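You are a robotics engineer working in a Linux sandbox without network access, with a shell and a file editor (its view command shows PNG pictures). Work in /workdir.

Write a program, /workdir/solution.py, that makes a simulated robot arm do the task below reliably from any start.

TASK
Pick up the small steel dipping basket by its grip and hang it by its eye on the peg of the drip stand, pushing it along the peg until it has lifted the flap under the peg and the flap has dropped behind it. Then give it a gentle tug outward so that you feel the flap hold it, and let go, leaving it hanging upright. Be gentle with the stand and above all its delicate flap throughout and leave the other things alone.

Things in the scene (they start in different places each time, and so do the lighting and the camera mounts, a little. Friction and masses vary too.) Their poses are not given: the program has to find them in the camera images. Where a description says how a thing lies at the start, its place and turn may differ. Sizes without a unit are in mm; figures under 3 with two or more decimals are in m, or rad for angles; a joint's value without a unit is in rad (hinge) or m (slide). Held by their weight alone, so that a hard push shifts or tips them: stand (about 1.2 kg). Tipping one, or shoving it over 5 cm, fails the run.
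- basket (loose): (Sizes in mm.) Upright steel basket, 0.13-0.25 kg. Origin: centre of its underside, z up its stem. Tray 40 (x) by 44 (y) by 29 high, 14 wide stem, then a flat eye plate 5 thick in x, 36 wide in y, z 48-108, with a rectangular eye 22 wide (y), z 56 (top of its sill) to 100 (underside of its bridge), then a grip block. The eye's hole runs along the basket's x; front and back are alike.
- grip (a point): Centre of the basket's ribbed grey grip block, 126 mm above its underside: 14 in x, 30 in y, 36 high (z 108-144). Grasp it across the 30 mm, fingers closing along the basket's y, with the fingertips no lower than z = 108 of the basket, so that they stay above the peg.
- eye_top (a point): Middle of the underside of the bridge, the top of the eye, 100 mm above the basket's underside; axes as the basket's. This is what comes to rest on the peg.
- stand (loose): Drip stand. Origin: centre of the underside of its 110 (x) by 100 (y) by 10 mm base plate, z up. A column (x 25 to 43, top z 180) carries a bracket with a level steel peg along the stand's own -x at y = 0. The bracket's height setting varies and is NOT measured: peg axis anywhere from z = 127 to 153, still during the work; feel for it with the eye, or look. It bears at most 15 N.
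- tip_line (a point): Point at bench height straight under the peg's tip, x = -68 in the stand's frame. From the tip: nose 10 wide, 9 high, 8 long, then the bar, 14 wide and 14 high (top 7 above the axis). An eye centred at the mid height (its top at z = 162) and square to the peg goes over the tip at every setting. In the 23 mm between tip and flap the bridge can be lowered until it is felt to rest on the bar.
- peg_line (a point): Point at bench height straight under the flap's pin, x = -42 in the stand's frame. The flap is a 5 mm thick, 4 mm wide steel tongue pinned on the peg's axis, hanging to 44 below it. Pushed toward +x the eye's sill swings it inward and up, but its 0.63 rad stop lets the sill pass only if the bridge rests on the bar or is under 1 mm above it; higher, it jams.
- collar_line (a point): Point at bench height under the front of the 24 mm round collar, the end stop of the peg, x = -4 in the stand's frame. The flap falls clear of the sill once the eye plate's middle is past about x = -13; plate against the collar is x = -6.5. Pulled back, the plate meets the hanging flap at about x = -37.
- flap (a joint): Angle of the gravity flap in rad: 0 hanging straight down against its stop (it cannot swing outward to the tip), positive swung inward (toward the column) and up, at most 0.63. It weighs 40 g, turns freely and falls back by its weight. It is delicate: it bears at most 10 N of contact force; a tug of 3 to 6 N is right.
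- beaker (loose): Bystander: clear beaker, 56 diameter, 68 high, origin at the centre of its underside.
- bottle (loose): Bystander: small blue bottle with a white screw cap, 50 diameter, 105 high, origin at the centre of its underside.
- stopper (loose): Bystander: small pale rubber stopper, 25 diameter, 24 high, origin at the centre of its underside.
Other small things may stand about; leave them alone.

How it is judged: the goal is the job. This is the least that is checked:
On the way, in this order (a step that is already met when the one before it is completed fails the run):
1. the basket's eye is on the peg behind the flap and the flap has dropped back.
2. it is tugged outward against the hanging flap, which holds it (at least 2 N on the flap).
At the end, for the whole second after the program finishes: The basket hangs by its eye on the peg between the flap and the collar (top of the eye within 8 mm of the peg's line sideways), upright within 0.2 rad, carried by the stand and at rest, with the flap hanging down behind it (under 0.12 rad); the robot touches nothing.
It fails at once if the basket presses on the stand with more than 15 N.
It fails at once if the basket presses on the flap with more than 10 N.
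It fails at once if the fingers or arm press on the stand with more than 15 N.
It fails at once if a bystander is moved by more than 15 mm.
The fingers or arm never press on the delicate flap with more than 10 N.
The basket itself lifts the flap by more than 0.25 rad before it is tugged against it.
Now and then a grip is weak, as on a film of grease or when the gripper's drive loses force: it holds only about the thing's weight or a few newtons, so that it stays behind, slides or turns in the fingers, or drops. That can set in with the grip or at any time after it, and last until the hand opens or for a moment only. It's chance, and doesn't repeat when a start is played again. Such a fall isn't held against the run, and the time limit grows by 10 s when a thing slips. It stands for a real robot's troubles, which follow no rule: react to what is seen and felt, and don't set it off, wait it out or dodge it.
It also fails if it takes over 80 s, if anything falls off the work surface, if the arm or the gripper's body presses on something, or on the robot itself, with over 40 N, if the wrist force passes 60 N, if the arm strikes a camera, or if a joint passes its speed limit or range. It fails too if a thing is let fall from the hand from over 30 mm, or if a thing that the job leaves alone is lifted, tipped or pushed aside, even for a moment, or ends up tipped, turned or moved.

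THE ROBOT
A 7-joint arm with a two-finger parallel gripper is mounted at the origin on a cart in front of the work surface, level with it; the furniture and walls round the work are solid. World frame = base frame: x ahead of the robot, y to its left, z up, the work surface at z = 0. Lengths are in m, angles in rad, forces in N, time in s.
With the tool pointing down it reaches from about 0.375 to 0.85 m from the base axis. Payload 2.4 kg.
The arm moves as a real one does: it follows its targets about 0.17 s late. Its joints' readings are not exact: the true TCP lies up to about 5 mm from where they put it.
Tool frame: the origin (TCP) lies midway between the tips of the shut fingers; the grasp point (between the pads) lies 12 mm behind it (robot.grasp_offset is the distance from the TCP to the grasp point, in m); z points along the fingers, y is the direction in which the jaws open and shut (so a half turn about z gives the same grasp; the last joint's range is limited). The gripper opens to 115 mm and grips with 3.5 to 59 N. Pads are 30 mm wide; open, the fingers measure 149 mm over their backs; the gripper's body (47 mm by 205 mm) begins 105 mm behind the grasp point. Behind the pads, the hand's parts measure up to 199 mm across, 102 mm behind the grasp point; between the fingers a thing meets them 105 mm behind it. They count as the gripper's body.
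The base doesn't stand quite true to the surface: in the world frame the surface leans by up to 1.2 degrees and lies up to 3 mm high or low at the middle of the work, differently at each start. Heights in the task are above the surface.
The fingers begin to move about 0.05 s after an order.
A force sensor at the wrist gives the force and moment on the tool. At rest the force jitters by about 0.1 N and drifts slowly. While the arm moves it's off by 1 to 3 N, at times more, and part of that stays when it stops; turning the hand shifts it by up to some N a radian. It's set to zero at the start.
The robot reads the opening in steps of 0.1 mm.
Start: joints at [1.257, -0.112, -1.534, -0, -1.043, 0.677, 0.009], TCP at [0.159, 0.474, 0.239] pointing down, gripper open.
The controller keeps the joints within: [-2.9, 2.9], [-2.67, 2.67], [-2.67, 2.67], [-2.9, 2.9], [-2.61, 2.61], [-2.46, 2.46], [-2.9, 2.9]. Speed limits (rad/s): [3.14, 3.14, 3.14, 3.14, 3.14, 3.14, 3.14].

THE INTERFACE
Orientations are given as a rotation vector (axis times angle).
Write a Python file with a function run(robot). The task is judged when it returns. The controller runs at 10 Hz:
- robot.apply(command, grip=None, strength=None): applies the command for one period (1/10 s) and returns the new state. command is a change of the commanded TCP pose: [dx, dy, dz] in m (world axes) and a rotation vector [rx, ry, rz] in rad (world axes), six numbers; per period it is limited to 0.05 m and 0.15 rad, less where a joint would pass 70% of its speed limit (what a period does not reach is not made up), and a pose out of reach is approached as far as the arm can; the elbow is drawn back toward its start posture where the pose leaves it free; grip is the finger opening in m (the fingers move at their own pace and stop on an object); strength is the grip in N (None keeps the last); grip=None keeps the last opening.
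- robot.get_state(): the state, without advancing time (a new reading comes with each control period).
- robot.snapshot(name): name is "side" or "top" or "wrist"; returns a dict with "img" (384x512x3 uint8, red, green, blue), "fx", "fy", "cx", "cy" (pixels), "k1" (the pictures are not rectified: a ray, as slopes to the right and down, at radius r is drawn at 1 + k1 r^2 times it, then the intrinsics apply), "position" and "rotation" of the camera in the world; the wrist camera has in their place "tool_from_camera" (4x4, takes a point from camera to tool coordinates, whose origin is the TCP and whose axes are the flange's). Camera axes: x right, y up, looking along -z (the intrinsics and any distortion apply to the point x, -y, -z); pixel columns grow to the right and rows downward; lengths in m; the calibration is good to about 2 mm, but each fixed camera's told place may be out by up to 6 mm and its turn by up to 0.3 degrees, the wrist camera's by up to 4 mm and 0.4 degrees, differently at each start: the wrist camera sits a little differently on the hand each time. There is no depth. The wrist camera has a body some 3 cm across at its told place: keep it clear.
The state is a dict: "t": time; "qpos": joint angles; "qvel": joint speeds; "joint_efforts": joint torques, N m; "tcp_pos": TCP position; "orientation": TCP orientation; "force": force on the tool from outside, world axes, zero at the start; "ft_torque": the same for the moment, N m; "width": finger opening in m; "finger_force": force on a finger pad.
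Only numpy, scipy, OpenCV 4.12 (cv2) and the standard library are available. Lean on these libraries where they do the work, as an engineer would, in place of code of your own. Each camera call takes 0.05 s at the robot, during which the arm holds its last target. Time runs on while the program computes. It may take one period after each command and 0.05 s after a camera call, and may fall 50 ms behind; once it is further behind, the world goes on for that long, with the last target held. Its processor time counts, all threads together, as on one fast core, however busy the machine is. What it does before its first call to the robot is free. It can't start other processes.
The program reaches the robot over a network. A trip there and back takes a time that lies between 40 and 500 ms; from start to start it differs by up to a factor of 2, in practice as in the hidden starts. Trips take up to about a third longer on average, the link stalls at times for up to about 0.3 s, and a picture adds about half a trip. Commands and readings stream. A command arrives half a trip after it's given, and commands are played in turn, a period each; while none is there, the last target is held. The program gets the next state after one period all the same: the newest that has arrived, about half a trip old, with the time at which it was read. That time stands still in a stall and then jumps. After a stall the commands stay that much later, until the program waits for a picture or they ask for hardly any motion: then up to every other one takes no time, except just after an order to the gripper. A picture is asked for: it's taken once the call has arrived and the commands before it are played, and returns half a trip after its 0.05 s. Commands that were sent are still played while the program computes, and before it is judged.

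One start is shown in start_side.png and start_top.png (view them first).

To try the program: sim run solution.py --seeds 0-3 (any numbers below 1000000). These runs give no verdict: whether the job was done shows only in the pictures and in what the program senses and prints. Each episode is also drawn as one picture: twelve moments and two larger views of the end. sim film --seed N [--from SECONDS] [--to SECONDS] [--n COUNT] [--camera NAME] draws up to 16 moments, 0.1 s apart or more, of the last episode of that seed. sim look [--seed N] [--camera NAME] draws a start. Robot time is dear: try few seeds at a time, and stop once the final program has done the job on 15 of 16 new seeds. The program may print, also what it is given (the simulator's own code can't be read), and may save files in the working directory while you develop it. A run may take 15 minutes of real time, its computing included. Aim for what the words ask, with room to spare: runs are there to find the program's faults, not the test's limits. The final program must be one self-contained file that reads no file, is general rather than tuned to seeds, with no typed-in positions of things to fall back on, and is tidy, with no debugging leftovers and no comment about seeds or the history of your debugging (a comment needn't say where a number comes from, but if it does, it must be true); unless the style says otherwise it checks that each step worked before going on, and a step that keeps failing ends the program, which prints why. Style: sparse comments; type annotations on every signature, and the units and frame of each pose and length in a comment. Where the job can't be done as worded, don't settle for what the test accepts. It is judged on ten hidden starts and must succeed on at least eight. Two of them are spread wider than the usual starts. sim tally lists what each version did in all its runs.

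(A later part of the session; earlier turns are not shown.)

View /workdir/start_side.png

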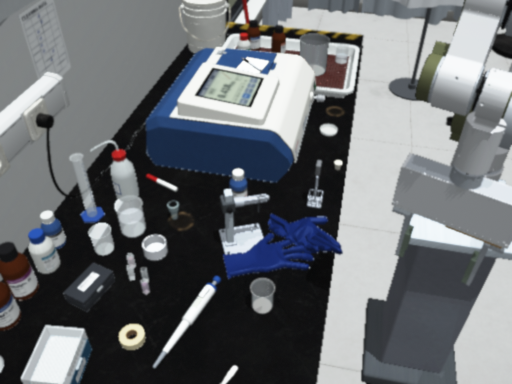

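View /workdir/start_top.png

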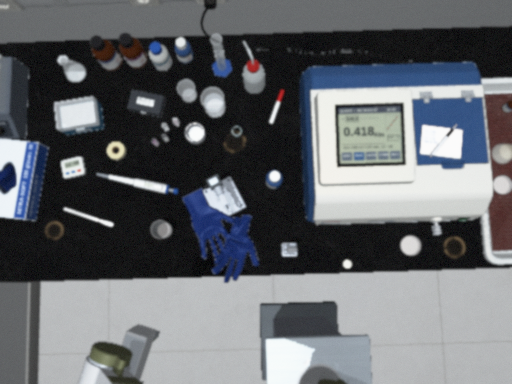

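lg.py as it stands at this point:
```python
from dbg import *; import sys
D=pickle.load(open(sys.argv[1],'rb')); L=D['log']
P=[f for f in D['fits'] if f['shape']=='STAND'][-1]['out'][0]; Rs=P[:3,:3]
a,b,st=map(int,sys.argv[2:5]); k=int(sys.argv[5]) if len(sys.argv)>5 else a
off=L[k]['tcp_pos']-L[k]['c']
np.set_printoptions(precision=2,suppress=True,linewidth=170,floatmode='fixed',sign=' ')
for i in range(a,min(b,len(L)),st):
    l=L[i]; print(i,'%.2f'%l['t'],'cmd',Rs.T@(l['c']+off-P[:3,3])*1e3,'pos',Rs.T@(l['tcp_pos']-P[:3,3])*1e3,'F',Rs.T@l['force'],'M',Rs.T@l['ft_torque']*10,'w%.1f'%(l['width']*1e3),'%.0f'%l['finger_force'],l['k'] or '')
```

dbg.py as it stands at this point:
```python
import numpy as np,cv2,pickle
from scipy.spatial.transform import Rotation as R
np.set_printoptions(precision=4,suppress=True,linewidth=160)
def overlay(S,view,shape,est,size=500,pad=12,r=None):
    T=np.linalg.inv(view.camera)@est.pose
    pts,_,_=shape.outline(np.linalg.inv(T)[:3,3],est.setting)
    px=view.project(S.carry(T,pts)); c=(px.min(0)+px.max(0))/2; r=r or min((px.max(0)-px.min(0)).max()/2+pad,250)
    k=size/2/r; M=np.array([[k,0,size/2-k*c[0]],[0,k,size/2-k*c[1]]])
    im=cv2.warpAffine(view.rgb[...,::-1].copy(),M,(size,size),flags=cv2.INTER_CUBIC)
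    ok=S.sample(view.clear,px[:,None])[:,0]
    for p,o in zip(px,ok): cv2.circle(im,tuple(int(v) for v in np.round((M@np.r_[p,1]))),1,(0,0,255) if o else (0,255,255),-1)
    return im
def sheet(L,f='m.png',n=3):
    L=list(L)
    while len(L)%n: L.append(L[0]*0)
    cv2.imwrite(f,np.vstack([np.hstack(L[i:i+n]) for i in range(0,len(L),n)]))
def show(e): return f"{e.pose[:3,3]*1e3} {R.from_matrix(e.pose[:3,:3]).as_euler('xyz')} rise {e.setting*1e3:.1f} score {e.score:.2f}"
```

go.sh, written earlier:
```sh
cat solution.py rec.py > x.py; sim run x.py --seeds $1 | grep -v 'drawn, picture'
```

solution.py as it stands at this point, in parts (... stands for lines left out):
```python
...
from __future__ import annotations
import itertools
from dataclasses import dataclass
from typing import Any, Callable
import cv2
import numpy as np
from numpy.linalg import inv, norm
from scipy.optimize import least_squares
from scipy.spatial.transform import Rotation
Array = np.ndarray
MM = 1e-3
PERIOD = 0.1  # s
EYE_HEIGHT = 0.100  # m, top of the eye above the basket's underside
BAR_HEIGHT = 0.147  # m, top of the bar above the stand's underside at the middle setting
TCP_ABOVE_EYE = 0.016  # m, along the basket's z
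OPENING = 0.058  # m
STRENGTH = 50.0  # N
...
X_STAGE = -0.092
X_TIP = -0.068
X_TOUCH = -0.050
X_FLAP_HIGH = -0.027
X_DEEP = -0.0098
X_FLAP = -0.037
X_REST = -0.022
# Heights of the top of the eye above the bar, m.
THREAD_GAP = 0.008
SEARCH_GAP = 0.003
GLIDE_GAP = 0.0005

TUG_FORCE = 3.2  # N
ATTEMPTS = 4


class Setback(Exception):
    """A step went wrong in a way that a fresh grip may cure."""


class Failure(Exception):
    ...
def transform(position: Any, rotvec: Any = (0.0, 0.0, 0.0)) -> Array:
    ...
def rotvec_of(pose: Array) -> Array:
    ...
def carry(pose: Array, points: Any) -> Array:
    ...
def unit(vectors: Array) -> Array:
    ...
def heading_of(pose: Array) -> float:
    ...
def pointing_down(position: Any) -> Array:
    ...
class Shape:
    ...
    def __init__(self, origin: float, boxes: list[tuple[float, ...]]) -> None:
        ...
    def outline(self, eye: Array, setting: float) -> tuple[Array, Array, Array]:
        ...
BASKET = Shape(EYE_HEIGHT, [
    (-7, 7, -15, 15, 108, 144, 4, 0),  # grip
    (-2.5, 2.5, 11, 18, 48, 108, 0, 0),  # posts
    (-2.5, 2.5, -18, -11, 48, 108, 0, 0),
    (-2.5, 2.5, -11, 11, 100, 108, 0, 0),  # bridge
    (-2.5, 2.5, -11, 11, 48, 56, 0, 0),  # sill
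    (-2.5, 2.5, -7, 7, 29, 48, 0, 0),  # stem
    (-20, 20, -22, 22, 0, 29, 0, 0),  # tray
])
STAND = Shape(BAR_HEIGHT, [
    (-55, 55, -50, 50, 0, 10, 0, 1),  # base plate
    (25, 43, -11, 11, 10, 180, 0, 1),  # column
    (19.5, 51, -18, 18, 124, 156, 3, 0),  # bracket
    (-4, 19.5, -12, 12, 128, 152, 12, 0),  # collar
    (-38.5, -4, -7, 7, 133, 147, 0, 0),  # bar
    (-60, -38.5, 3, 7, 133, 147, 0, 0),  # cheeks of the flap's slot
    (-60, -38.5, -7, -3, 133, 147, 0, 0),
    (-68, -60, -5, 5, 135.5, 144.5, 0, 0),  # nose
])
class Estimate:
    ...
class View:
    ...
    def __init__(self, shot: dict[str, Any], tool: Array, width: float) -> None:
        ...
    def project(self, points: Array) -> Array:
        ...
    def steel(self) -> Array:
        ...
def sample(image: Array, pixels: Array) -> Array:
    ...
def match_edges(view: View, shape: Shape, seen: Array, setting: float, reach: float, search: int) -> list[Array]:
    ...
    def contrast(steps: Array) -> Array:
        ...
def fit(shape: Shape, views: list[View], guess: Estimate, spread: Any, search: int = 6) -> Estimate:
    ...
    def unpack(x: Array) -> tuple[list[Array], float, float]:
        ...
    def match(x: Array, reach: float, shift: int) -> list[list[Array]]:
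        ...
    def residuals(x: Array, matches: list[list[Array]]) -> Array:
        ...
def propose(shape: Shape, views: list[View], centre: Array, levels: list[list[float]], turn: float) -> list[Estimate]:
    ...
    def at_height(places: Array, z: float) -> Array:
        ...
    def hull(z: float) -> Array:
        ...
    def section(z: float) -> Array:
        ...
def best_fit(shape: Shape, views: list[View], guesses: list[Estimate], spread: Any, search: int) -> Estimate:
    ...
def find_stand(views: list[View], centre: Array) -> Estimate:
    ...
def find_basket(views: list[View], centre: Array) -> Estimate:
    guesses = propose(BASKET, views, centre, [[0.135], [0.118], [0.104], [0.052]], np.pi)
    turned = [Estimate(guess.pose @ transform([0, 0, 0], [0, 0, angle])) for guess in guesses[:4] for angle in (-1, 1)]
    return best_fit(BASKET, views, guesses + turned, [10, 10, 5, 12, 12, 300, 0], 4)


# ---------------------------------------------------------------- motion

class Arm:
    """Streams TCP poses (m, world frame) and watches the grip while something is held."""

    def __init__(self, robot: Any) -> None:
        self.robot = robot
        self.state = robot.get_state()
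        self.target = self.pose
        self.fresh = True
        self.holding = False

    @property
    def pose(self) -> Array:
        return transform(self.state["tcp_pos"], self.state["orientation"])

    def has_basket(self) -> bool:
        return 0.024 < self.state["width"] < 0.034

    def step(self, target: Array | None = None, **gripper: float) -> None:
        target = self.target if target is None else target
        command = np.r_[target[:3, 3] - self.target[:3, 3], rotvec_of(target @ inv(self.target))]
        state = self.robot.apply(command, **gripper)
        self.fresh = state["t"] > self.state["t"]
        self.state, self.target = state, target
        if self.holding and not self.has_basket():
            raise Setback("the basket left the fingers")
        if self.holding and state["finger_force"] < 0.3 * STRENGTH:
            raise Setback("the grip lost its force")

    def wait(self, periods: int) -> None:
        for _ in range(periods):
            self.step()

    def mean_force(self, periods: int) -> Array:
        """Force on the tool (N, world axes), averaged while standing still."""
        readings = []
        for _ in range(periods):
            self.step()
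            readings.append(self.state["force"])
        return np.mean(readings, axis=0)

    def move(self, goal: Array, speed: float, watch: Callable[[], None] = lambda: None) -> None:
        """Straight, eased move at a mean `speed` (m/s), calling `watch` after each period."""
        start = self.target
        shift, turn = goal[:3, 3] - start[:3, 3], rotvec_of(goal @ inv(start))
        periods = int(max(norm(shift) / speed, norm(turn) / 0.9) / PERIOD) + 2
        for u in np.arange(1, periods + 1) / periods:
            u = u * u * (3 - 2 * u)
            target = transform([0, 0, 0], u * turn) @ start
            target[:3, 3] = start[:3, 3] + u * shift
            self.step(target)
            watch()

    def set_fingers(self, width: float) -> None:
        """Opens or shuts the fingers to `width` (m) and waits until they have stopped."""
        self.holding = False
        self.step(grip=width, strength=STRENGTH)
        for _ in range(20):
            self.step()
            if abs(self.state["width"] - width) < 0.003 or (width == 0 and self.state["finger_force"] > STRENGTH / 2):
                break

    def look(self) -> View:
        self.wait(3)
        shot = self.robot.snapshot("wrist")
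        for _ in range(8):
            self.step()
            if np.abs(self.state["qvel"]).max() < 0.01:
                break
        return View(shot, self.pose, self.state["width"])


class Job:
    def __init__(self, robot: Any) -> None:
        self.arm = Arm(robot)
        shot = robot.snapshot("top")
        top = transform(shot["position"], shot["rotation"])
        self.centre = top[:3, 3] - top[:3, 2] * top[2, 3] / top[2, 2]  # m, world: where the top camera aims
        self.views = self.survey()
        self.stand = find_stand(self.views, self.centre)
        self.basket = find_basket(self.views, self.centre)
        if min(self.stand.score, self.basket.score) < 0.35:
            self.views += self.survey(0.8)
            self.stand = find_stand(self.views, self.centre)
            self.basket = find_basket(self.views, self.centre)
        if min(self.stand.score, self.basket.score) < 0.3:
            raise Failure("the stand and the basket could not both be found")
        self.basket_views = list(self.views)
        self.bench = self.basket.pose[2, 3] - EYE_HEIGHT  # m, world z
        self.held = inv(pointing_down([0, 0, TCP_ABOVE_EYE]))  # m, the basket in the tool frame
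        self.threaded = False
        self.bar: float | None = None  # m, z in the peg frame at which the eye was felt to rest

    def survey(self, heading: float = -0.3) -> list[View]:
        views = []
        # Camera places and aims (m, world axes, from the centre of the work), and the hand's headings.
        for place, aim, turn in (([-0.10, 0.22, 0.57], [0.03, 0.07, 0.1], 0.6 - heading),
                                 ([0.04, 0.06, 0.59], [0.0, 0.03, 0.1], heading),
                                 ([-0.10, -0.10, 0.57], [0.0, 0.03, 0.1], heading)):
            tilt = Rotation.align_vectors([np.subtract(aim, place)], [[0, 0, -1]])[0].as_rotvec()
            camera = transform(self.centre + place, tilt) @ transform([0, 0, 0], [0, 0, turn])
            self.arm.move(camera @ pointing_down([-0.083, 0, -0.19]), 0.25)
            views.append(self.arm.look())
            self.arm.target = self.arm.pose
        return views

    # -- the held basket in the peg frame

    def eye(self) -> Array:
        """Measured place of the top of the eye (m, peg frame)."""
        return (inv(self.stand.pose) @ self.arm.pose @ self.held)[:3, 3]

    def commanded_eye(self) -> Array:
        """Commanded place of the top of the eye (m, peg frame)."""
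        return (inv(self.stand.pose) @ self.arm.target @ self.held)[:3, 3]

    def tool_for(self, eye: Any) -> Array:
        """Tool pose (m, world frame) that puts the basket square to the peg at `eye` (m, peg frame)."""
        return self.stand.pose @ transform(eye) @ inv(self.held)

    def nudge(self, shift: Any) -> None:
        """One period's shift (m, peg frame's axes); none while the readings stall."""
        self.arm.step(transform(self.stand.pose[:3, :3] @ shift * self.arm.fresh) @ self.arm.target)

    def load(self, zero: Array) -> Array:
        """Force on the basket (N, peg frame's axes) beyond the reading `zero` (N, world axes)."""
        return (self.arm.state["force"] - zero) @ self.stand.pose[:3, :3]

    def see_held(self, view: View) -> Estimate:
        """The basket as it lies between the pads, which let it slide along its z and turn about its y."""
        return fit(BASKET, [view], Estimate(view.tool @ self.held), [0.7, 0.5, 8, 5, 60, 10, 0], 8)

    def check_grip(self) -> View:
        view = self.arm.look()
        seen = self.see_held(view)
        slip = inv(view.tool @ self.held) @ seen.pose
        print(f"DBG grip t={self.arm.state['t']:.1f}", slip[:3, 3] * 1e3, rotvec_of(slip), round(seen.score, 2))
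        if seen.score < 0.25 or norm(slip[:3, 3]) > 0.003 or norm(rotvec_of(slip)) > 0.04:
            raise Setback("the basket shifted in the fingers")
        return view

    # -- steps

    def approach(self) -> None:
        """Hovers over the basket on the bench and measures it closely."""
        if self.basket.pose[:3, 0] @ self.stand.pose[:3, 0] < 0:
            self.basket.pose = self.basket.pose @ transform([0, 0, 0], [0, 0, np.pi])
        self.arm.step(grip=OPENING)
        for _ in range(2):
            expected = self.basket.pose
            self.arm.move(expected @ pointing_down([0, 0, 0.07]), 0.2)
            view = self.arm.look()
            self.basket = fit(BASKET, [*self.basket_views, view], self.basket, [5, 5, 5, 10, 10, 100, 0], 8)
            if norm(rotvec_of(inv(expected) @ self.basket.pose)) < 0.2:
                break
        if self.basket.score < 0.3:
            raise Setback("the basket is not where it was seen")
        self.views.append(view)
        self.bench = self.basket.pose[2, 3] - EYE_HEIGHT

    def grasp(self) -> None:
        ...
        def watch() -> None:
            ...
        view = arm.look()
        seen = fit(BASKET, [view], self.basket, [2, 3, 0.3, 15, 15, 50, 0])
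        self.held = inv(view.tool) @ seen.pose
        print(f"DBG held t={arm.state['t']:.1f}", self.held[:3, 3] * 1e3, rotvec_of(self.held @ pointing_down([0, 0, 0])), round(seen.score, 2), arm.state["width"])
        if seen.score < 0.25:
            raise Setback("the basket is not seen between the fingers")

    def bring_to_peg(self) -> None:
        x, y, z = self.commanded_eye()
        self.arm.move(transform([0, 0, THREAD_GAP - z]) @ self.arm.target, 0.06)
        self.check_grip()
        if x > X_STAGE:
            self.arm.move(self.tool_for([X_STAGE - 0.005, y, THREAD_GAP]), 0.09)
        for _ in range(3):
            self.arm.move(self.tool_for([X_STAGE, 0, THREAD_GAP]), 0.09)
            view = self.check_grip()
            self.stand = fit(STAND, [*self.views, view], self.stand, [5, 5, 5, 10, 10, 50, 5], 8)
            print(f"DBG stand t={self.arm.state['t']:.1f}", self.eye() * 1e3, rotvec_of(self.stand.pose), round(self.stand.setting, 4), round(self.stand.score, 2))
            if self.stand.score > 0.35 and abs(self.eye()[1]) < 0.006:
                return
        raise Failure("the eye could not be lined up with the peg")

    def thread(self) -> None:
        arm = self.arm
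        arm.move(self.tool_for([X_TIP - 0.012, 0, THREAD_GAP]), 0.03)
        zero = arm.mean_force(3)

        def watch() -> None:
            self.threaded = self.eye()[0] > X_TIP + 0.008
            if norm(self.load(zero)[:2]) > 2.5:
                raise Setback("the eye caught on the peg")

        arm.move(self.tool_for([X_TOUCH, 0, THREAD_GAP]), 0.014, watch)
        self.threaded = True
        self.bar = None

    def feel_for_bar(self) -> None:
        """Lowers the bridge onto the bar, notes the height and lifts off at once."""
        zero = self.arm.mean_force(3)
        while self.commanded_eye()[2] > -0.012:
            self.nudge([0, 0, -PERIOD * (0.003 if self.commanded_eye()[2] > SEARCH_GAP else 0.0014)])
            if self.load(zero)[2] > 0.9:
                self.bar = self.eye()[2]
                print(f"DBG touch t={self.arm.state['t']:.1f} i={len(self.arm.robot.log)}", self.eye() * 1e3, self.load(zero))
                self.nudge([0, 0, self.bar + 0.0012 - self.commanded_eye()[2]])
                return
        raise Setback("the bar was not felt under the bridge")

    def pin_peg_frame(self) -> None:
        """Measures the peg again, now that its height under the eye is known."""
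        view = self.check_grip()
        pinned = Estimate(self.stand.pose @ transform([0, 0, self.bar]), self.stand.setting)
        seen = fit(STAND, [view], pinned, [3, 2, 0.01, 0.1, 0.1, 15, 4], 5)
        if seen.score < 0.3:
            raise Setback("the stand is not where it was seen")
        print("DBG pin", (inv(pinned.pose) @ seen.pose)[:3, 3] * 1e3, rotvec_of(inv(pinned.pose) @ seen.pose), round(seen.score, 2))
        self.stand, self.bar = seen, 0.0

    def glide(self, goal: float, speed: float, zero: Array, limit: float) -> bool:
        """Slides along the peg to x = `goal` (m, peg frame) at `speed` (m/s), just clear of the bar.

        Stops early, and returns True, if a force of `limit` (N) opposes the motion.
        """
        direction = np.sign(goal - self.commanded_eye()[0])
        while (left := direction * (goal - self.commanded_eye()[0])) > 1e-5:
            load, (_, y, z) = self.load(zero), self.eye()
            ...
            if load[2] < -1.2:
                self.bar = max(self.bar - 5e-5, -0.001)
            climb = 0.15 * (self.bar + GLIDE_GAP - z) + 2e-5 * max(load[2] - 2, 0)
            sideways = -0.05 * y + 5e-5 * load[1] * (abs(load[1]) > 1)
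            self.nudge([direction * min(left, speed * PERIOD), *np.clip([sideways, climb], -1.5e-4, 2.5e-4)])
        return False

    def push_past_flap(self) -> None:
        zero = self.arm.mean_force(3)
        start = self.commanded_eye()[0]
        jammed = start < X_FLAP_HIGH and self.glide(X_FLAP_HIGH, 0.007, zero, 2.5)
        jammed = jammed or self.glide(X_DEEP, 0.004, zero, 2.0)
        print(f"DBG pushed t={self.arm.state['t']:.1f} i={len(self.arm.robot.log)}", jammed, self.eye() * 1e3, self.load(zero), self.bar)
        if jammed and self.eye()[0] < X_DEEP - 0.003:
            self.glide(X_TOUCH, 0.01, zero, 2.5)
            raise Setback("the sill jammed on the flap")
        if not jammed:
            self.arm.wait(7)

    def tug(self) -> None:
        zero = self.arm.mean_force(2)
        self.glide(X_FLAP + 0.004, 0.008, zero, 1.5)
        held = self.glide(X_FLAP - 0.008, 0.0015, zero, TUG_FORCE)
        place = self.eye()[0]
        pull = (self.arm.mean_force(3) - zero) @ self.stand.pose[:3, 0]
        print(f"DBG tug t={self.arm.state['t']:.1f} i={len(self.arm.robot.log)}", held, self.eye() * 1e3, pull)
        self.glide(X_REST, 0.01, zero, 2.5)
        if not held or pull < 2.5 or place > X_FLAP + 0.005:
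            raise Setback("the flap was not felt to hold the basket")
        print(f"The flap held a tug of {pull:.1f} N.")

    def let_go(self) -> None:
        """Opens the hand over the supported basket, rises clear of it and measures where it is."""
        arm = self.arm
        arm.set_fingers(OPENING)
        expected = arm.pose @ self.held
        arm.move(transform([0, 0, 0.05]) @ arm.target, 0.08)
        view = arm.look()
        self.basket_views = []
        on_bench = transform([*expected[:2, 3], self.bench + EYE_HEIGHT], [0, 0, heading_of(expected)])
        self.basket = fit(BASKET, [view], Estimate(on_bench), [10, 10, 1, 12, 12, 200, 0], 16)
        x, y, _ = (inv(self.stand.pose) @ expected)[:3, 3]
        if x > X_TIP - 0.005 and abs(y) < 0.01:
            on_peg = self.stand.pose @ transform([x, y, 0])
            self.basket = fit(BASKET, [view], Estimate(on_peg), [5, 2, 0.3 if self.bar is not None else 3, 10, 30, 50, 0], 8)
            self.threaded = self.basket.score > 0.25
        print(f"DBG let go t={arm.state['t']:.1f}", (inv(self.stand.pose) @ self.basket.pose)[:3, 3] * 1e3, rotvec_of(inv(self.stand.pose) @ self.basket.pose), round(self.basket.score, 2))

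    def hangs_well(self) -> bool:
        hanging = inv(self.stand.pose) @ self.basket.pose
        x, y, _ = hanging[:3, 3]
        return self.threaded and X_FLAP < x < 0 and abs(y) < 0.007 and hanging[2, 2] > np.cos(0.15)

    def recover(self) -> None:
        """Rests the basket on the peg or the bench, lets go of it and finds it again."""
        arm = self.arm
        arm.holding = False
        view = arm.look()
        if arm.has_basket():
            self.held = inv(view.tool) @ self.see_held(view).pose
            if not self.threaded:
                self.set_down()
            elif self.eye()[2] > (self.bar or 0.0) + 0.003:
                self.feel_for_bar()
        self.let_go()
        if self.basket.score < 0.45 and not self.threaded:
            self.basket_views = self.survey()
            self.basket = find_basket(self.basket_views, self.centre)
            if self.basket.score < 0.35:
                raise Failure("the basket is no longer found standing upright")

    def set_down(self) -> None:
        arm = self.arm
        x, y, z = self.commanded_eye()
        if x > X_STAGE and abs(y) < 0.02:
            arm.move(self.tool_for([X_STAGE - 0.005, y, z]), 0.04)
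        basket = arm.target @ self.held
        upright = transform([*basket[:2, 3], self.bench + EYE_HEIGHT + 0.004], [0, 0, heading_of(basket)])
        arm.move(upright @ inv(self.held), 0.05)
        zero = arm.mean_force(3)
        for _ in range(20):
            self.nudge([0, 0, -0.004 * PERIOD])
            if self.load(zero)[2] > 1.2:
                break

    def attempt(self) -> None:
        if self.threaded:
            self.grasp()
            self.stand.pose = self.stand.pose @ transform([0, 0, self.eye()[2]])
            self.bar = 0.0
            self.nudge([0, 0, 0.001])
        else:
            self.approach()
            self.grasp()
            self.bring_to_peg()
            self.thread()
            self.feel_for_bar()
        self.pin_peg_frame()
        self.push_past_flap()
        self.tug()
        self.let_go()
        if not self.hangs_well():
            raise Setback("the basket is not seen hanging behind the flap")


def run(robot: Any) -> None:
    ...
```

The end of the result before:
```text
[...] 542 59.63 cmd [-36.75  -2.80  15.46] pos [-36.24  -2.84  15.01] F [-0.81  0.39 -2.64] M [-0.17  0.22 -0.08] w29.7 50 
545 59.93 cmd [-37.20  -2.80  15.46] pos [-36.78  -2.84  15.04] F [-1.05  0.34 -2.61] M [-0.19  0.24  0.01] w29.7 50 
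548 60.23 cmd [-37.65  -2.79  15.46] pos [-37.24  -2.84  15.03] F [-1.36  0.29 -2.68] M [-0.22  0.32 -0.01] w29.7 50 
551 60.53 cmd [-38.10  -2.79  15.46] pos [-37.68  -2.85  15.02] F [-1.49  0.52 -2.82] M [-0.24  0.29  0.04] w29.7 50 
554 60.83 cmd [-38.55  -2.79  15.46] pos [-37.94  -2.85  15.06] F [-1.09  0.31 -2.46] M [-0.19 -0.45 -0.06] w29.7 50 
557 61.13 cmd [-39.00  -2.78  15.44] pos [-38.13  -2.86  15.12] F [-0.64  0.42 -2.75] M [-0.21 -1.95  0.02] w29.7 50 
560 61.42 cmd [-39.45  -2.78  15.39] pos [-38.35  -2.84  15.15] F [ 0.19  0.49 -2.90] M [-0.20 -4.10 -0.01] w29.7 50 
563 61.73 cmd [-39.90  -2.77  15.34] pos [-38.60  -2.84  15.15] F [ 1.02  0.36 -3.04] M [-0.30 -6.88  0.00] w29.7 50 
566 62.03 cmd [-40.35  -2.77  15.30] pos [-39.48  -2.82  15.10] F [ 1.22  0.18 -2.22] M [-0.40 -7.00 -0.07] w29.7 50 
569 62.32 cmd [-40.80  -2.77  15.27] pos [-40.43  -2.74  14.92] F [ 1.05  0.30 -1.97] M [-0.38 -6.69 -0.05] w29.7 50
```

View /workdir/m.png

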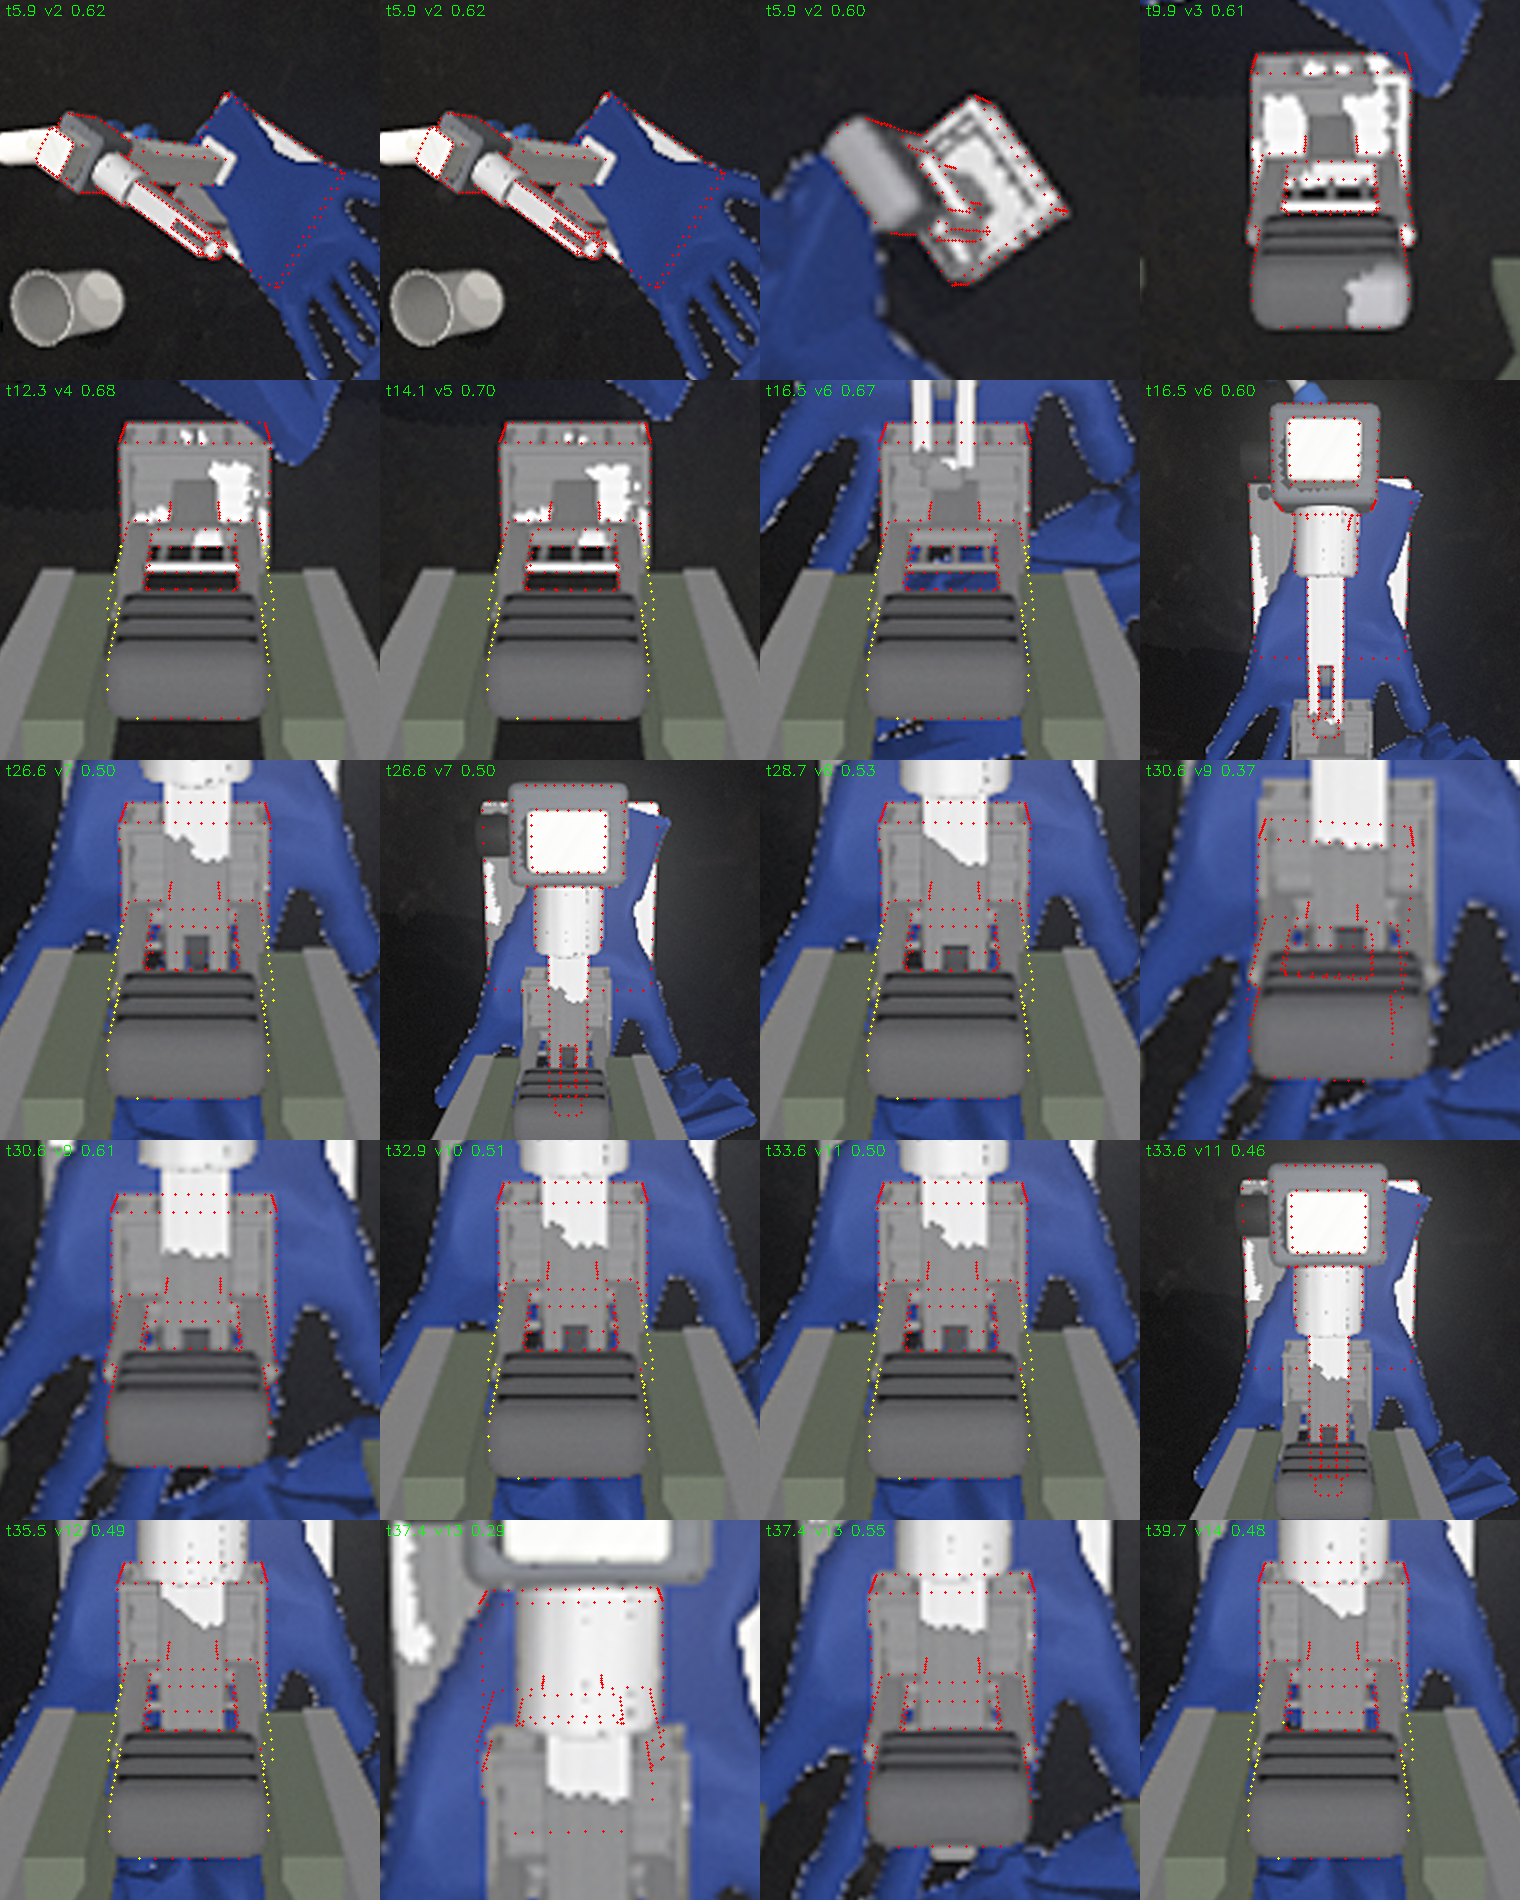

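```bash
cd /workdir; python3 lg.py d/r_992404.pkl 228 258 1 220; python3 lg.py d/r_992404.pkl 570 612 2 220; cat > t6.py <<'E'
from dbg import *; import solution as S,sys
D=pickle.load(open(sys.argv[1],'rb')); V=[S.View(*v) for v in D['views']]
P,se,_=[f for f in D['fits'] if f['shape']=='STAND'][-1]['out']
for i in range(6,len(V)):
    e=S.fit(S.STAND,[V[i]],S.Estimate(P,se),[5,3,.01,.1,.1,30,2],7); d=np.linalg.inv(P)@e.pose
    print(i,d[:3,3]*1e3,S.rotvec_of(d),e.score)
E
python3 t6.py d/r_992404.pkl
```

```text
228 25.28 cmd [-49.98  -0.74  15.23] pos [-49.96  -0.76  15.23] F [-0.86  0.23 -2.51] M [-0.22  0.24 -0.04] w29.7 50 
229 25.38 cmd [-49.98  -0.74  15.09] pos [-49.95  -0.74  15.10] F [-1.09  0.37 -2.52] M [-0.20  0.25 -0.02] w29.7 50 
230 25.48 cmd [-49.98  -0.74  14.95] pos [-49.96  -0.74  14.95] F [-1.18  0.31 -2.65] M [-0.27  0.15 -0.03] w29.7 50 
231 25.57 cmd [-49.98  -0.74  14.81] pos [-49.96  -0.73  14.81] F [-1.13  0.44 -2.57] M [-0.29  0.23  0.02] w29.7 50 
232 25.68 cmd [-49.98  -0.74  14.67] pos [-49.98  -0.90  14.68] F [-1.12  0.36 -2.52] M [-0.22  0.24 -0.04] w29.7 50 
233 25.78 cmd [-49.98  -0.74  14.53] pos [-49.96  -0.94  14.62] F [-1.08  0.37 -2.07] M [-0.33  0.40 -0.06] w29.7 50 
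234 25.88 cmd [-49.98  -0.74  14.39] pos [-49.93  -0.93  14.59] F [-1.16  0.44 -1.68] M [ 0.01  0.55 -0.02] w29.7 50 
235 25.98 cmd [-49.98  -0.74  14.50] pos [-49.86  -0.97  14.58] F [-1.20  0.52 -0.98] M [ 0.04  0.80 -0.06] w29.7 50 
236 26.09 cmd [-49.98  -0.74  14.50] pos [-49.83  -0.96  14.57] F [-1.49  0.14  0.21] M [-0.53  1.21  0.01] w29.7 50 
237 26.18 cmd [-49.98  -0.74  14.50] pos [-49.70  -0.88  14.56] F [-1.41  0.25  0.61] M [-0.78  1.26 -0.04] w29.7 50 
238 26.28 cmd [-49.98  -0.74  14.50] pos [-49.71  -0.85  14.53] F [-1.56  0.33  1.07] M [-0.61  1.42 -0.05] w29.7 50 
239 26.65 cmd [-49.98  -0.74  14.50] pos [-49.69  -0.85  14.50] F [-1.83  0.29  3.17] M [-0.45  1.96 -0.07] w29.7 50 
240 26.75 cmd [-49.98  -0.74  14.50] pos [-49.71  -0.86  14.47] F [-1.89  0.31  3.40] M [-0.42  2.06 -0.07] w29.7 50 
241 26.80 cmd [-49.98  -0.74  14.50] pos [-49.70  -0.86  14.48] F [-2.09  0.32  3.84] M [-0.36  2.11 -0.05] w29.7 50 
242 26.95 cmd [-49.98  -0.74  14.50] pos [-49.70  -0.86  14.46] F [-1.86  0.37  4.48] M [-0.29  2.38  0.01] w29.7 50 
243 27.05 cmd [-49.28  -0.80  14.59] pos [-49.69  -0.86  14.47] F [-2.04  0.44  5.13] M [-0.29  2.45  0.02] w29.7 50 
244 27.14 cmd [-48.58  -0.86  14.69] pos [-49.69  -0.86  14.45] F [-2.07  0.47  5.21] M [-0.25  2.50 -0.07] w29.7 50 
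245 27.25 cmd [-47.88  -0.93  14.79] pos [-49.69  -0.86  14.40] F [-2.42  0.54  7.27] M [-0.01  3.30 -0.06] w29.7 50 
246 27.34 cmd [-47.18  -0.99  14.92] pos [-49.66  -0.86  14.32] F [-2.83  0.64 11.33] M [ 0.41  4.82 -0.01] w29.7 50 
247 27.45 cmd [-46.48  -1.05  15.14] pos [-49.60  -0.88  14.22] F [-4.12  0.92 16.38] M [ 1.08  8.14  0.00] w29.7 50 
248 27.55 cmd [-45.78  -1.11  15.39] pos [-49.47  -0.91  14.20] F [-5.55  0.94 17.16] M [  1.44  10.50   0.02] w29.7 50 
249 27.65 cmd [-46.78  -1.18  15.64] pos [-48.02  -1.18  14.21] F [-4.57  0.61 15.72] M [ 0.68  8.68 -0.01] w29.7 50 
250 27.75 cmd [-47.78  -1.23  15.89] pos [-47.67  -1.23  14.22] F [-4.70  0.80 15.62] M [ 0.59  8.95 -0.02] w29.7 50 
251 27.84 cmd [-48.78  -1.28  16.14] pos [-47.23  -1.29  14.23] F [-4.28  0.64 15.12] M [ 0.51  8.05 -0.01] w29.7 50 
252 27.93 cmd [-49.78  -1.32  16.39] pos [-47.22  -1.27  14.23] F [-4.10  0.61 15.00] M [ 0.39  7.95  0.00] w29.7 50 
253 28.05 cmd [-50.36  -1.37  16.64] pos [-47.22  -1.27  14.24] F [-4.05  0.53 14.93] M [ 0.42  7.87 -0.02] w29.7 50 
254 28.15 cmd [-50.36  -1.37  16.64] pos [-47.24  -1.27  14.26] F [-3.47  0.55 12.52] M [ 0.20  6.71 -0.01] w29.7 50 
255 28.25 cmd [-50.36  -1.37  16.64] pos [-47.31  -1.26  14.32] F [-2.46  0.16 10.30] M [-0.62  2.98 -0.01] w29.7 50 
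256 28.35 cmd [-50.36  -1.37  16.64] pos [-47.36  -1.24  14.35] F [-1.21 -0.07  9.10] M [-1.15  0.37  0.02] w29.7 50 
257 28.70 cmd [-50.36  -1.37  16.64] pos [-47.37  -1.26  14.34] F [-1.12 -0.27  8.88] M [-1.12 -0.16 -0.03] w29.7 50 
570 62.42 cmd [-40.95  -2.78  15.29] pos [-40.55  -2.75  14.87] F [ 1.35  0.18 -2.22] M [-0.35 -7.17 -0.04] w29.7 50 
572 62.62 cmd [-41.25  -2.78  15.34] pos [-40.72  -2.75  14.86] F [ 1.15  0.45 -2.23] M [-0.24 -7.27 -0.06] w29.7 50 
574 62.83 cmd [-41.55  -2.79  15.38] pos [-41.08  -2.74  14.86] F [ 1.37  0.17 -2.37] M [-0.32 -7.07 -0.03] w29.7 50 
576 63.03 cmd [-41.85  -2.80  15.43] pos [-41.54  -2.75  14.87] F [ 1.19  0.20 -2.53] M [-0.23 -7.11 -0.02] w29.7 50 
578 63.23 cmd [-42.15  -2.80  15.48] pos [-41.62  -2.76  14.91] F [ 1.72  0.12 -2.91] M [-0.21 -7.62 -0.04] w29.7 50 
580 63.44 cmd [-42.15  -2.80  15.48] pos [-42.31  -2.77  14.90] F [ 1.19 -0.06 -2.96] M [-0.29 -6.74  0.00] w29.7 50 
582 63.63 cmd [-41.15  -2.81  15.49] pos [-42.30  -2.74  14.92] F [ 1.21 -0.01 -3.03] M [-0.30 -6.39 -0.05] w29.7 50 
584 63.83 cmd [-39.15  -2.82  15.53] pos [-42.30  -2.74  14.92] F [ 1.22  0.16 -3.01] M [-0.24 -6.40 -0.01] w29.7 50 
586 64.04 cmd [-37.15  -2.82  15.56] pos [-41.95  -2.83  15.23] F [-0.43  0.29 -2.56] M [ 0.02 -2.46 -0.03] w29.7 50 
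588 64.22 cmd [-35.15  -2.82  15.52] pos [-40.54  -3.08  14.66] F [-1.64  0.08 -2.60] M [-0.12  0.57  0.05] w29.7 50 
590 64.43 cmd [-33.15  -2.77  15.61] pos [-36.76  -3.60  14.86] F [-1.58  0.33 -2.29] M [-0.20  0.36  0.09] w29.7 50 
592 64.63 cmd [-31.15  -2.69  15.66] pos [-34.34  -3.91  15.00] F [-0.96  0.20 -2.43] M [-0.09  0.22 -0.05] w29.7 50 
594 64.83 cmd [-29.15  -2.57  15.65] pos [-32.27  -4.20  15.11] F [-1.15  0.53 -2.05] M [-0.42  0.35  0.01] w29.7 50 
596 65.03 cmd [-27.15  -2.46  15.62] pos [-30.07  -3.24  15.18] F [-1.35  0.25 -2.22] M [-0.18  0.28 -0.03] w29.7 50 
598 65.23 cmd [-25.15  -2.44  15.58] pos [-28.00  -2.66  15.15] F [-1.26  0.22 -2.57] M [-0.23  0.38  0.02] w29.7 50 
600 65.43 cmd [-23.15  -2.46  15.55] pos [-25.98  -2.50  15.11] F [-1.22  0.35 -2.51] M [-0.22  0.31 -0.02] w29.7 50 
602 65.63 cmd [-21.70  -2.49  15.53] pos [-23.99  -2.50  15.06] F [-1.34  0.24 -2.52] M [-0.18  0.37  0.01] w29.7 50 
604 65.83 cmd [-21.70  -2.49  15.53] pos [-22.15  -2.56  15.03] F [-1.82  0.65 -0.40] M [-0.10  0.56 -0.00] w30.6 0 
606 66.03 cmd [-21.70  -2.49  15.53] pos [-21.27  -2.62  15.73] F [-1.66  0.08 -0.46] M [-0.19  0.31  0.03] w52.2 0 
608 66.22 cmd [-21.73  -2.48  17.68] pos [-21.28  -2.63  15.53] F [-1.43 -0.00 -0.19] M [-0.20  0.29  0.01] w57.9 0 
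610 66.43 cmd [-21.91  -2.42  31.35] pos [-21.81  -2.55  15.61] F [-1.46  0.20 -0.47] M [-0.15  0.47  0.06] w58.1 0 
6 [0.9725 1.7958 0.    ] [0.     0.     0.0003] 0.5542188270999404
7 [0.1111 0.1754 0.    ] [0.     0.     0.0009] 0.5014830282418276
8 [0.1834 0.1572 0.0001] [0.     0.     0.0009] 0.4737705851124646
9 [ 0.1155 -0.1126  0.    ] [0.     0.     0.0006] 0.4534343367720586
10 [0.1887 0.1496 0.0001] [0.     0.     0.0012] 0.4618192359573191
11 [0.1976 0.1498 0.0001] [0.     0.     0.0014] 0.46083265447079896
12 [0.1551 0.1828 0.0001] [ 0.     0.    -0.003] 0.4021657000266859
13 [-0.0205 -0.1199  0.    ] [ 0.     -0.      0.0002] 0.4508956871425476
14 [0.1133 0.125  0.0001] [0.     0.     0.0003] 0.3817304698428009
15 [0.0851 0.0327 0.0001] [ 0.      0.     -0.0006] 0.39008957858023535
16 [0.1634 0.053  0.0001] [ 0.     -0.     -0.0026] 0.4123558030822705
17 [ 0.003  -0.1856  0.    ] [ 0.      0.     -0.0009] 0.43868769719400585
18 [-0.0163  0.1953  0.    ] [0.    0.    0.002] 0.3271633506978949
19 [ 0.0204 -0.004   0.    ] [0.     0.     0.0002] 0.361927795755166
20 [-3.9354 -0.1168  0.0001] [ 0.     -0.      0.0012] 0.569423312166081
```

```bash
cd /workdir; mv d/r_992404.pkl d/r_seed1old.pkl; cat > ed.py <<'E'
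import re
def rep(s,a,b):
    assert s.count(a)==1,(s.count(a),a); return s.replace(a,b)
def fn(s,name,new):
    m=re.search(r'^( *)def '+name+r'\(.*?(?=\n+(?: {0,4})(?:def |class |# --|@)|\Z)',s,re.S|re.M); assert m,name
    return s[:m.start()]+new.strip('\n')+s[m.end():]
E
python3 - <<'E'
from ed import *
s=open('solution.py').read()
s=rep(s,"SEARCH_GAP = 0.003\nGLIDE_GAP = 0.0005","LIFT_GAP = 0.002\nTUG_GAP = 0.001\nPASS_GAP = 0.0005")
s=fn(s,'look','''
    def look(self) -> View:
        """A wrist picture, taken once the arm has come to rest."""
        self.wait(2)
        for _ in range(8):
            self.step()
            if self.fresh and np.abs(self.state["qvel"]).max() < 0.015:
                break
        shot = self.robot.snapshot("wrist")
        self.step()
        return View(shot, self.pose, self.state["width"])
''')
s=rep(s,'''        self.bar: float | None = None  # m, z in the peg frame at which the eye was felt to rest
''','''        self.bar: float | None = None  # m, z in the peg frame at which the eye was felt to rest
        self.sag = 0.0  # m, how far the loaded arm stays below its target
        self.zero = np.zeros(3)  # N, world axes: the force reading with nothing touched
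''')
s=fn(s,'load','''
    def load(self) -> Array:
        """Contact force on the basket (N, peg frame's axes)."""
        return (self.arm.state["force"] - self.zero) @ self.stand.pose[:3, :3]
''')
s=rep(s,'''    # -- steps
''','''    def see_stand(self, view: View) -> None:
        """Refines the peg's place and heading; a single picture tells little about its height and lean."""
        seen = fit(STAND, [view], self.stand, [4, 4, 0.01, 0.1, 0.1, 20, 3], 9)
        print(f"DBG stand t={self.arm.state['t']:.1f}", (inv(self.stand.pose) @ seen.pose)[:3, 3] * 1e3, rotvec_of(inv(self.stand.pose) @ seen.pose), round(seen.score, 2))
        if seen.score < 0.25:
            raise Setback("the stand is not where it was seen")
        self.stand = seen

    # -- steps
''')
s=rep(s,'''            view = self.arm.look()
            self.basket = fit(BASKET, [*self''','''            view = self.arm.look()
            self.arm.target = self.arm.pose
            self.basket = fit(BASKET, [*self''')
s=fn(s,'bring_to_peg','''
    def bring_to_peg(self) -> None:
        x, y, z = self.commanded_eye()
        self.arm.move(transform([0, 0, THREAD_GAP - z]) @ self.arm.target, 0.06)
        self.check_grip()
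        if x > X_STAGE:
            self.arm.move(self.tool_for([X_STAGE - 0.005, y, THREAD_GAP]), 0.09)
        self.arm.move(self.tool_for([X_STAGE, 0, THREAD_GAP]), 0.09)
        self.see_stand(self.check_grip())
''')
s=fn(s,'thread','''
    def thread(self) -> None:
        arm = self.arm
        arm.move(self.tool_for([X_TIP - 0.011, 0, THREAD_GAP]), 0.03)
        self.see_stand(self.check_grip())
        self.zero = arm.mean_force(2)
        error = (self.commanded_eye() - self.eye()) * [0, 1, 1]

        def watch() -> None:
            self.threaded = self.eye()[0] > X_TIP + 0.008
            if norm(self.load()[:2]) > 2.0:
                raise Setback("the eye caught on the peg")

        self.bar = None
        arm.move(self.tool_for([X_TIP - 0.009, 0, THREAD_GAP] + error), 0.01)
        arm.move(self.tool_for([X_TOUCH, 0, THREAD_GAP] + error), 0.013, watch)
''')
s=fn(s,'feel_for_bar','''
    def feel_for_bar(self) -> None:
        """Lowers the bridge onto the bar, moves the peg frame to that height and lifts off at once."""
        self.arm.wait(2)
        self.zero = self.arm.mean_force(3)
        self.sag = self.commanded_eye()[2] - self.eye()[2]
        while self.load()[2] < 0.8:
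            if self.commanded_eye()[2] < -0.012:
                raise Setback("the bar was not felt under the bridge")
            self.nudge([0, 0, -0.0018 * PERIOD])
        print(f"DBG touch t={self.arm.state['t']:.1f} i={len(self.arm.robot.log)}", self.eye() * 1e3, self.load(), self.sag)
        self.lift_off()

    def lift_off(self) -> None:
        self.stand.pose = self.stand.pose @ transform([0, 0, self.eye()[2]])
        self.bar = 0.0
        rise = self.sag + LIFT_GAP - self.commanded_eye()[2]
        self.arm.step(transform([0, 0, rise]) @ self.arm.target)
        self.arm.wait(4)
        for _ in range(12):
            if self.eye()[2] > 0.0003:
                return
            self.nudge([0, 0, 0.0002])
        raise Setback("the bridge did not lift off the bar")
''')
s=fn(s,'pin_peg_frame','')
s=fn(s,'glide','''
    def glide(self, goal: float, gap: float, speed: float, stop: Callable[[], bool]) -> bool:
        """Slides the eye along the peg to x = `goal` (m, peg frame), `gap` (m) above the bar, at `speed` (m/s).

        Returns False if `stop` ended it early. The bridge is kept off the bar, since the joints'
        friction builds large forces in sliding contact.
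        """
        while abs(left := goal - self.commanded_eye()[0]) > 1e-5:
            if stop():
                return False
            load, (_, y, z) = self.load(), self.eye()
            if load[2] > 0.8:
                self.bar = max(self.bar, min(z, 0.002))
                self.sag += 1e-4 * (load[2] > 2.5) * self.arm.fresh
            elif load[2] < -1.2:
                self.bar = max(self.bar - 4e-5, -0.001)
            climb = self.bar + gap + self.sag - self.commanded_eye()[2]
            if abs(climb) < 1e-4 and self.arm.fresh:
                self.sag += 0.07 * np.clip(self.bar + gap - z, -3e-4, 3e-4)
            sideways = -0.04 * y + 5e-5 * load[1] * (abs(load[1]) > 1)
            self.nudge(np.clip([left, sideways, climb], [-speed * PERIOD, -1e-4, -1e-4], [speed * PERIOD, 1e-4, 5e-4]))
        return True

    def blocked(self) -> bool:
        load = self.load()
        return abs(load[0]) > 2.0 or not -5 < load[2] < 7
''')
s=fn(s,'push_past_flap','''
    def push_past_flap(self) -> None:
        if self.commanded_eye()[0] < X_FLAP_HIGH:
            self.glide(X_FLAP_HIGH, PASS_GAP, 0.006, self.blocked)
        free = self.glide(X_DEEP, PASS_GAP, 0.004, self.blocked)
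        print(f"DBG pushed t={self.arm.state['t']:.1f} i={len(self.arm.robot.log)}", free, self.eye() * 1e3, self.load(), self.bar, self.sag)
        if free:
            self.arm.wait(7)
        elif self.eye()[0] > X_DEEP - 0.003:
            self.glide(self.eye()[0] - 0.001, PASS_GAP, 0.01, lambda: False)
        else:
            self.glide(X_TOUCH, TUG_GAP, 0.01, lambda: self.load()[0] > 2)
            raise Setback("the sill jammed on the flap")
''')
s=fn(s,'tug','''
    def tug(self) -> None:
        """Pulls outward until the flap holds TUG_FORCE or the stand, which slides easily, starts to follow."""
        arm = self.arm
        self.glide(X_FLAP + 0.004, TUG_GAP, 0.008, lambda: self.load()[0] > 1.5)
        slack_until = self.eye()[0]
        if abs(self.load()[0]) < 1:
            self.zero = arm.mean_force(3)

        def taut() -> bool:
            nonlocal slack_until
            if self.load()[0] < 1:
                slack_until = self.eye()[0]
            return self.load()[0] > TUG_FORCE or slack_until - self.eye()[0] > 0.001

        self.glide(X_FLAP - 0.007, TUG_GAP, 0.0018, taut)
        pull = (arm.mean_force(4) - self.zero) @ self.stand.pose[:3, 0]
        print(f"DBG tug t={self.arm.state['t']:.1f} i={len(self.arm.robot.log)}", slack_until, self.eye() * 1e3, pull)
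        held = pull > 1.4 and slack_until < X_FLAP + 0.005
        if held and pull < TUG_FORCE:
            self.brisk_tug()
        self.glide(X_REST, PASS_GAP, 0.01, lambda: self.load()[0] < -2)
        if not held:
            raise Setback("the flap was not felt to hold the basket")
        print(f"The flap held a steady pull of {pull:.1f} N.")

    def brisk_tug(self) -> None:
        """A short, quick pull: the stand's inertia supplies the force that its friction cannot."""
        for back, n in EXP:
            self.glide(self.commanded_eye()[0] + back, TUG_GAP, 0.015, lambda: False)
            self.arm.wait(3)
            i = len(self.arm.robot.log)
            for _ in range(n):
                self.nudge([-(back + 0.0012) / n, 0, 0])
            self.arm.wait(6)
            print("DBG brisk", back, n, i, np.array([(l["force"] - self.zero) @ self.stand.pose[:3, 0] for l in self.arm.robot.log[i:]]), self.eye() * 1e3)
''')
s=rep(s,"ATTEMPTS = 4","ATTEMPTS = 4\nEXP = [(0.003, 1), (0.004, 1), (0.005, 1), (0.006, 1), (0.004, 2), (0.005, 2), (0.006, 2), (0.007, 2)]")
s=rep(s,'''        zero = arm.mean_force(3)
        for _ in range(20):
            self.nudge([0, 0, -0.004 * PERIOD])
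            if self.load(zero)[2] > 1.2:''','''        self.zero = arm.mean_force(3)
        for _ in range(20):
            self.nudge([0, 0, -0.004 * PERIOD])
            if self.load()[2] > 1.2:''')
s=rep(s,'''            self.stand.pose = self.stand.pose @ transform([0, 0, self.eye()[2]])
            self.bar = 0.0
            self.nudge([0, 0, 0.001])
''','''            self.lift_off()
            self.arm.wait(2)
            self.zero = self.arm.mean_force(3)
''')
s=rep(s,"        self.pin_peg_frame()\n","        self.see_stand(self.check_grip())\n")
open('solution.py','w').write(s)
E
bash go.sh 2
```

```text
seed 2: ran (62.48 s, 0.68 s of it while the program computed)
  peaks (forces smoothed over 0.04 s; joint_speed as a share of its limit): {'wrist_N': 4.08, 'joint_speed': 0.49}
  printed:
    DBG held t=12.5 [ 0.2646 -0.3484 15.7466] [-0.002  -0.0033 -0.0107] 0.64 0.029744
    DBG grip t=14.2 [ 0.0031 -0.0305 -0.3917] [ 0.0004 -0.001  -0.0003] 0.63
    DBG grip t=16.7 [-0.0378 -0.0303 -0.5566] [ 0.001   0.0008 -0.0015] 0.61
    DBG stand t=16.7 [2.0049 0.586  0.0001] [-0.      0.     -0.0031] 0.61
    DBG grip t=18.1 [ 0.0077 -0.0631 -0.3512] [ 0.0004 -0.0005 -0.0009] 0.51
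    DBG stand t=18.1 [-0.1675 -0.092   0.0001] [-0.      0.     -0.0031] 0.58
    DBG touch t=26.6 i=240 [-49.9965  -0.8068  -0.3775] [-0.454  -0.5683  2.5321] 0.0003096702057483157
    DBG grip t=28.1 [-0.3608 -0.0589 -0.7058] [ 0.     -0.0001  0.0011] 0.46
    DBG stand t=28.1 [-0.6115  0.1592  0.0001] [-0.     -0.      0.0058] 0.48
    DBG pushed t=36.4 i=336 True [-11.176    0.017    0.4837] [-0.1814 -0.0075 -0.1368] 0.0 0.00035291326597648064
    DBG tug t=45.0 i=422 -0.03813615885298181 [-40.3502   0.1671   1.0703] 2.9206929913119324
    DBG brisk 0.003 1 427 [1.9265 1.0723 0.8468 1.7047 2.1254 2.4133 2.5833] [-40.3468   0.1653   0.9693]
    DBG brisk 0.004 1 440 [ 0.6524  0.1683 -0.0936  0.7113  0.8238  1.3383  1.8959] [-41.024    0.1272   1.1481]
    DBG brisk 0.005 1 454 [-0.2868  0.0586 -0.073  -0.1467  0.8675  1.5555  1.8985] [-41.8395   0.3544   1.3396]
    DBG brisk 0.006 1 468 [-0.1635  0.3306 -0.2967 -1.0779  0.7243  1.8613  2.5872] [-42.9092   0.2358   1.2764]
    DBG brisk 0.004 2 481 [1.9593 1.1424 0.9052 1.3042 2.3154 2.4393 3.0677 2.5356] [-45.2373  -0.0269   1.0205]
    DBG brisk 0.005 2 496 [-0.4009 -0.0845 -0.3068  0.4504  0.1836  0.7813  1.5233  2.0609] [-45.6151  -0.1686   1.1834]
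    DBG brisk 0.006 2 511 [ 0.1361 -0.4617 -0.0617  0.5267  1.0944  2.0051  2.9733  2.9113] [-46.8423  -0.2937   1.1994]
    DBG brisk 0.007 2 527 [ 0.1264 -0.1042  0.1548  0.6065  0.6065  0.9651  1.9244  2.4789] [-47.8395   0.1519   1.2228]
    The flap held a steady pull of 2.9 N.
    DBG let go t=61.1 [-23.2171  -0.8903  -0.0159] [-0.0013  0.0217 -0.014 ] 0.42
    The basket hangs behind the flap.
    saved d/r_033177.pkl
1 run
```

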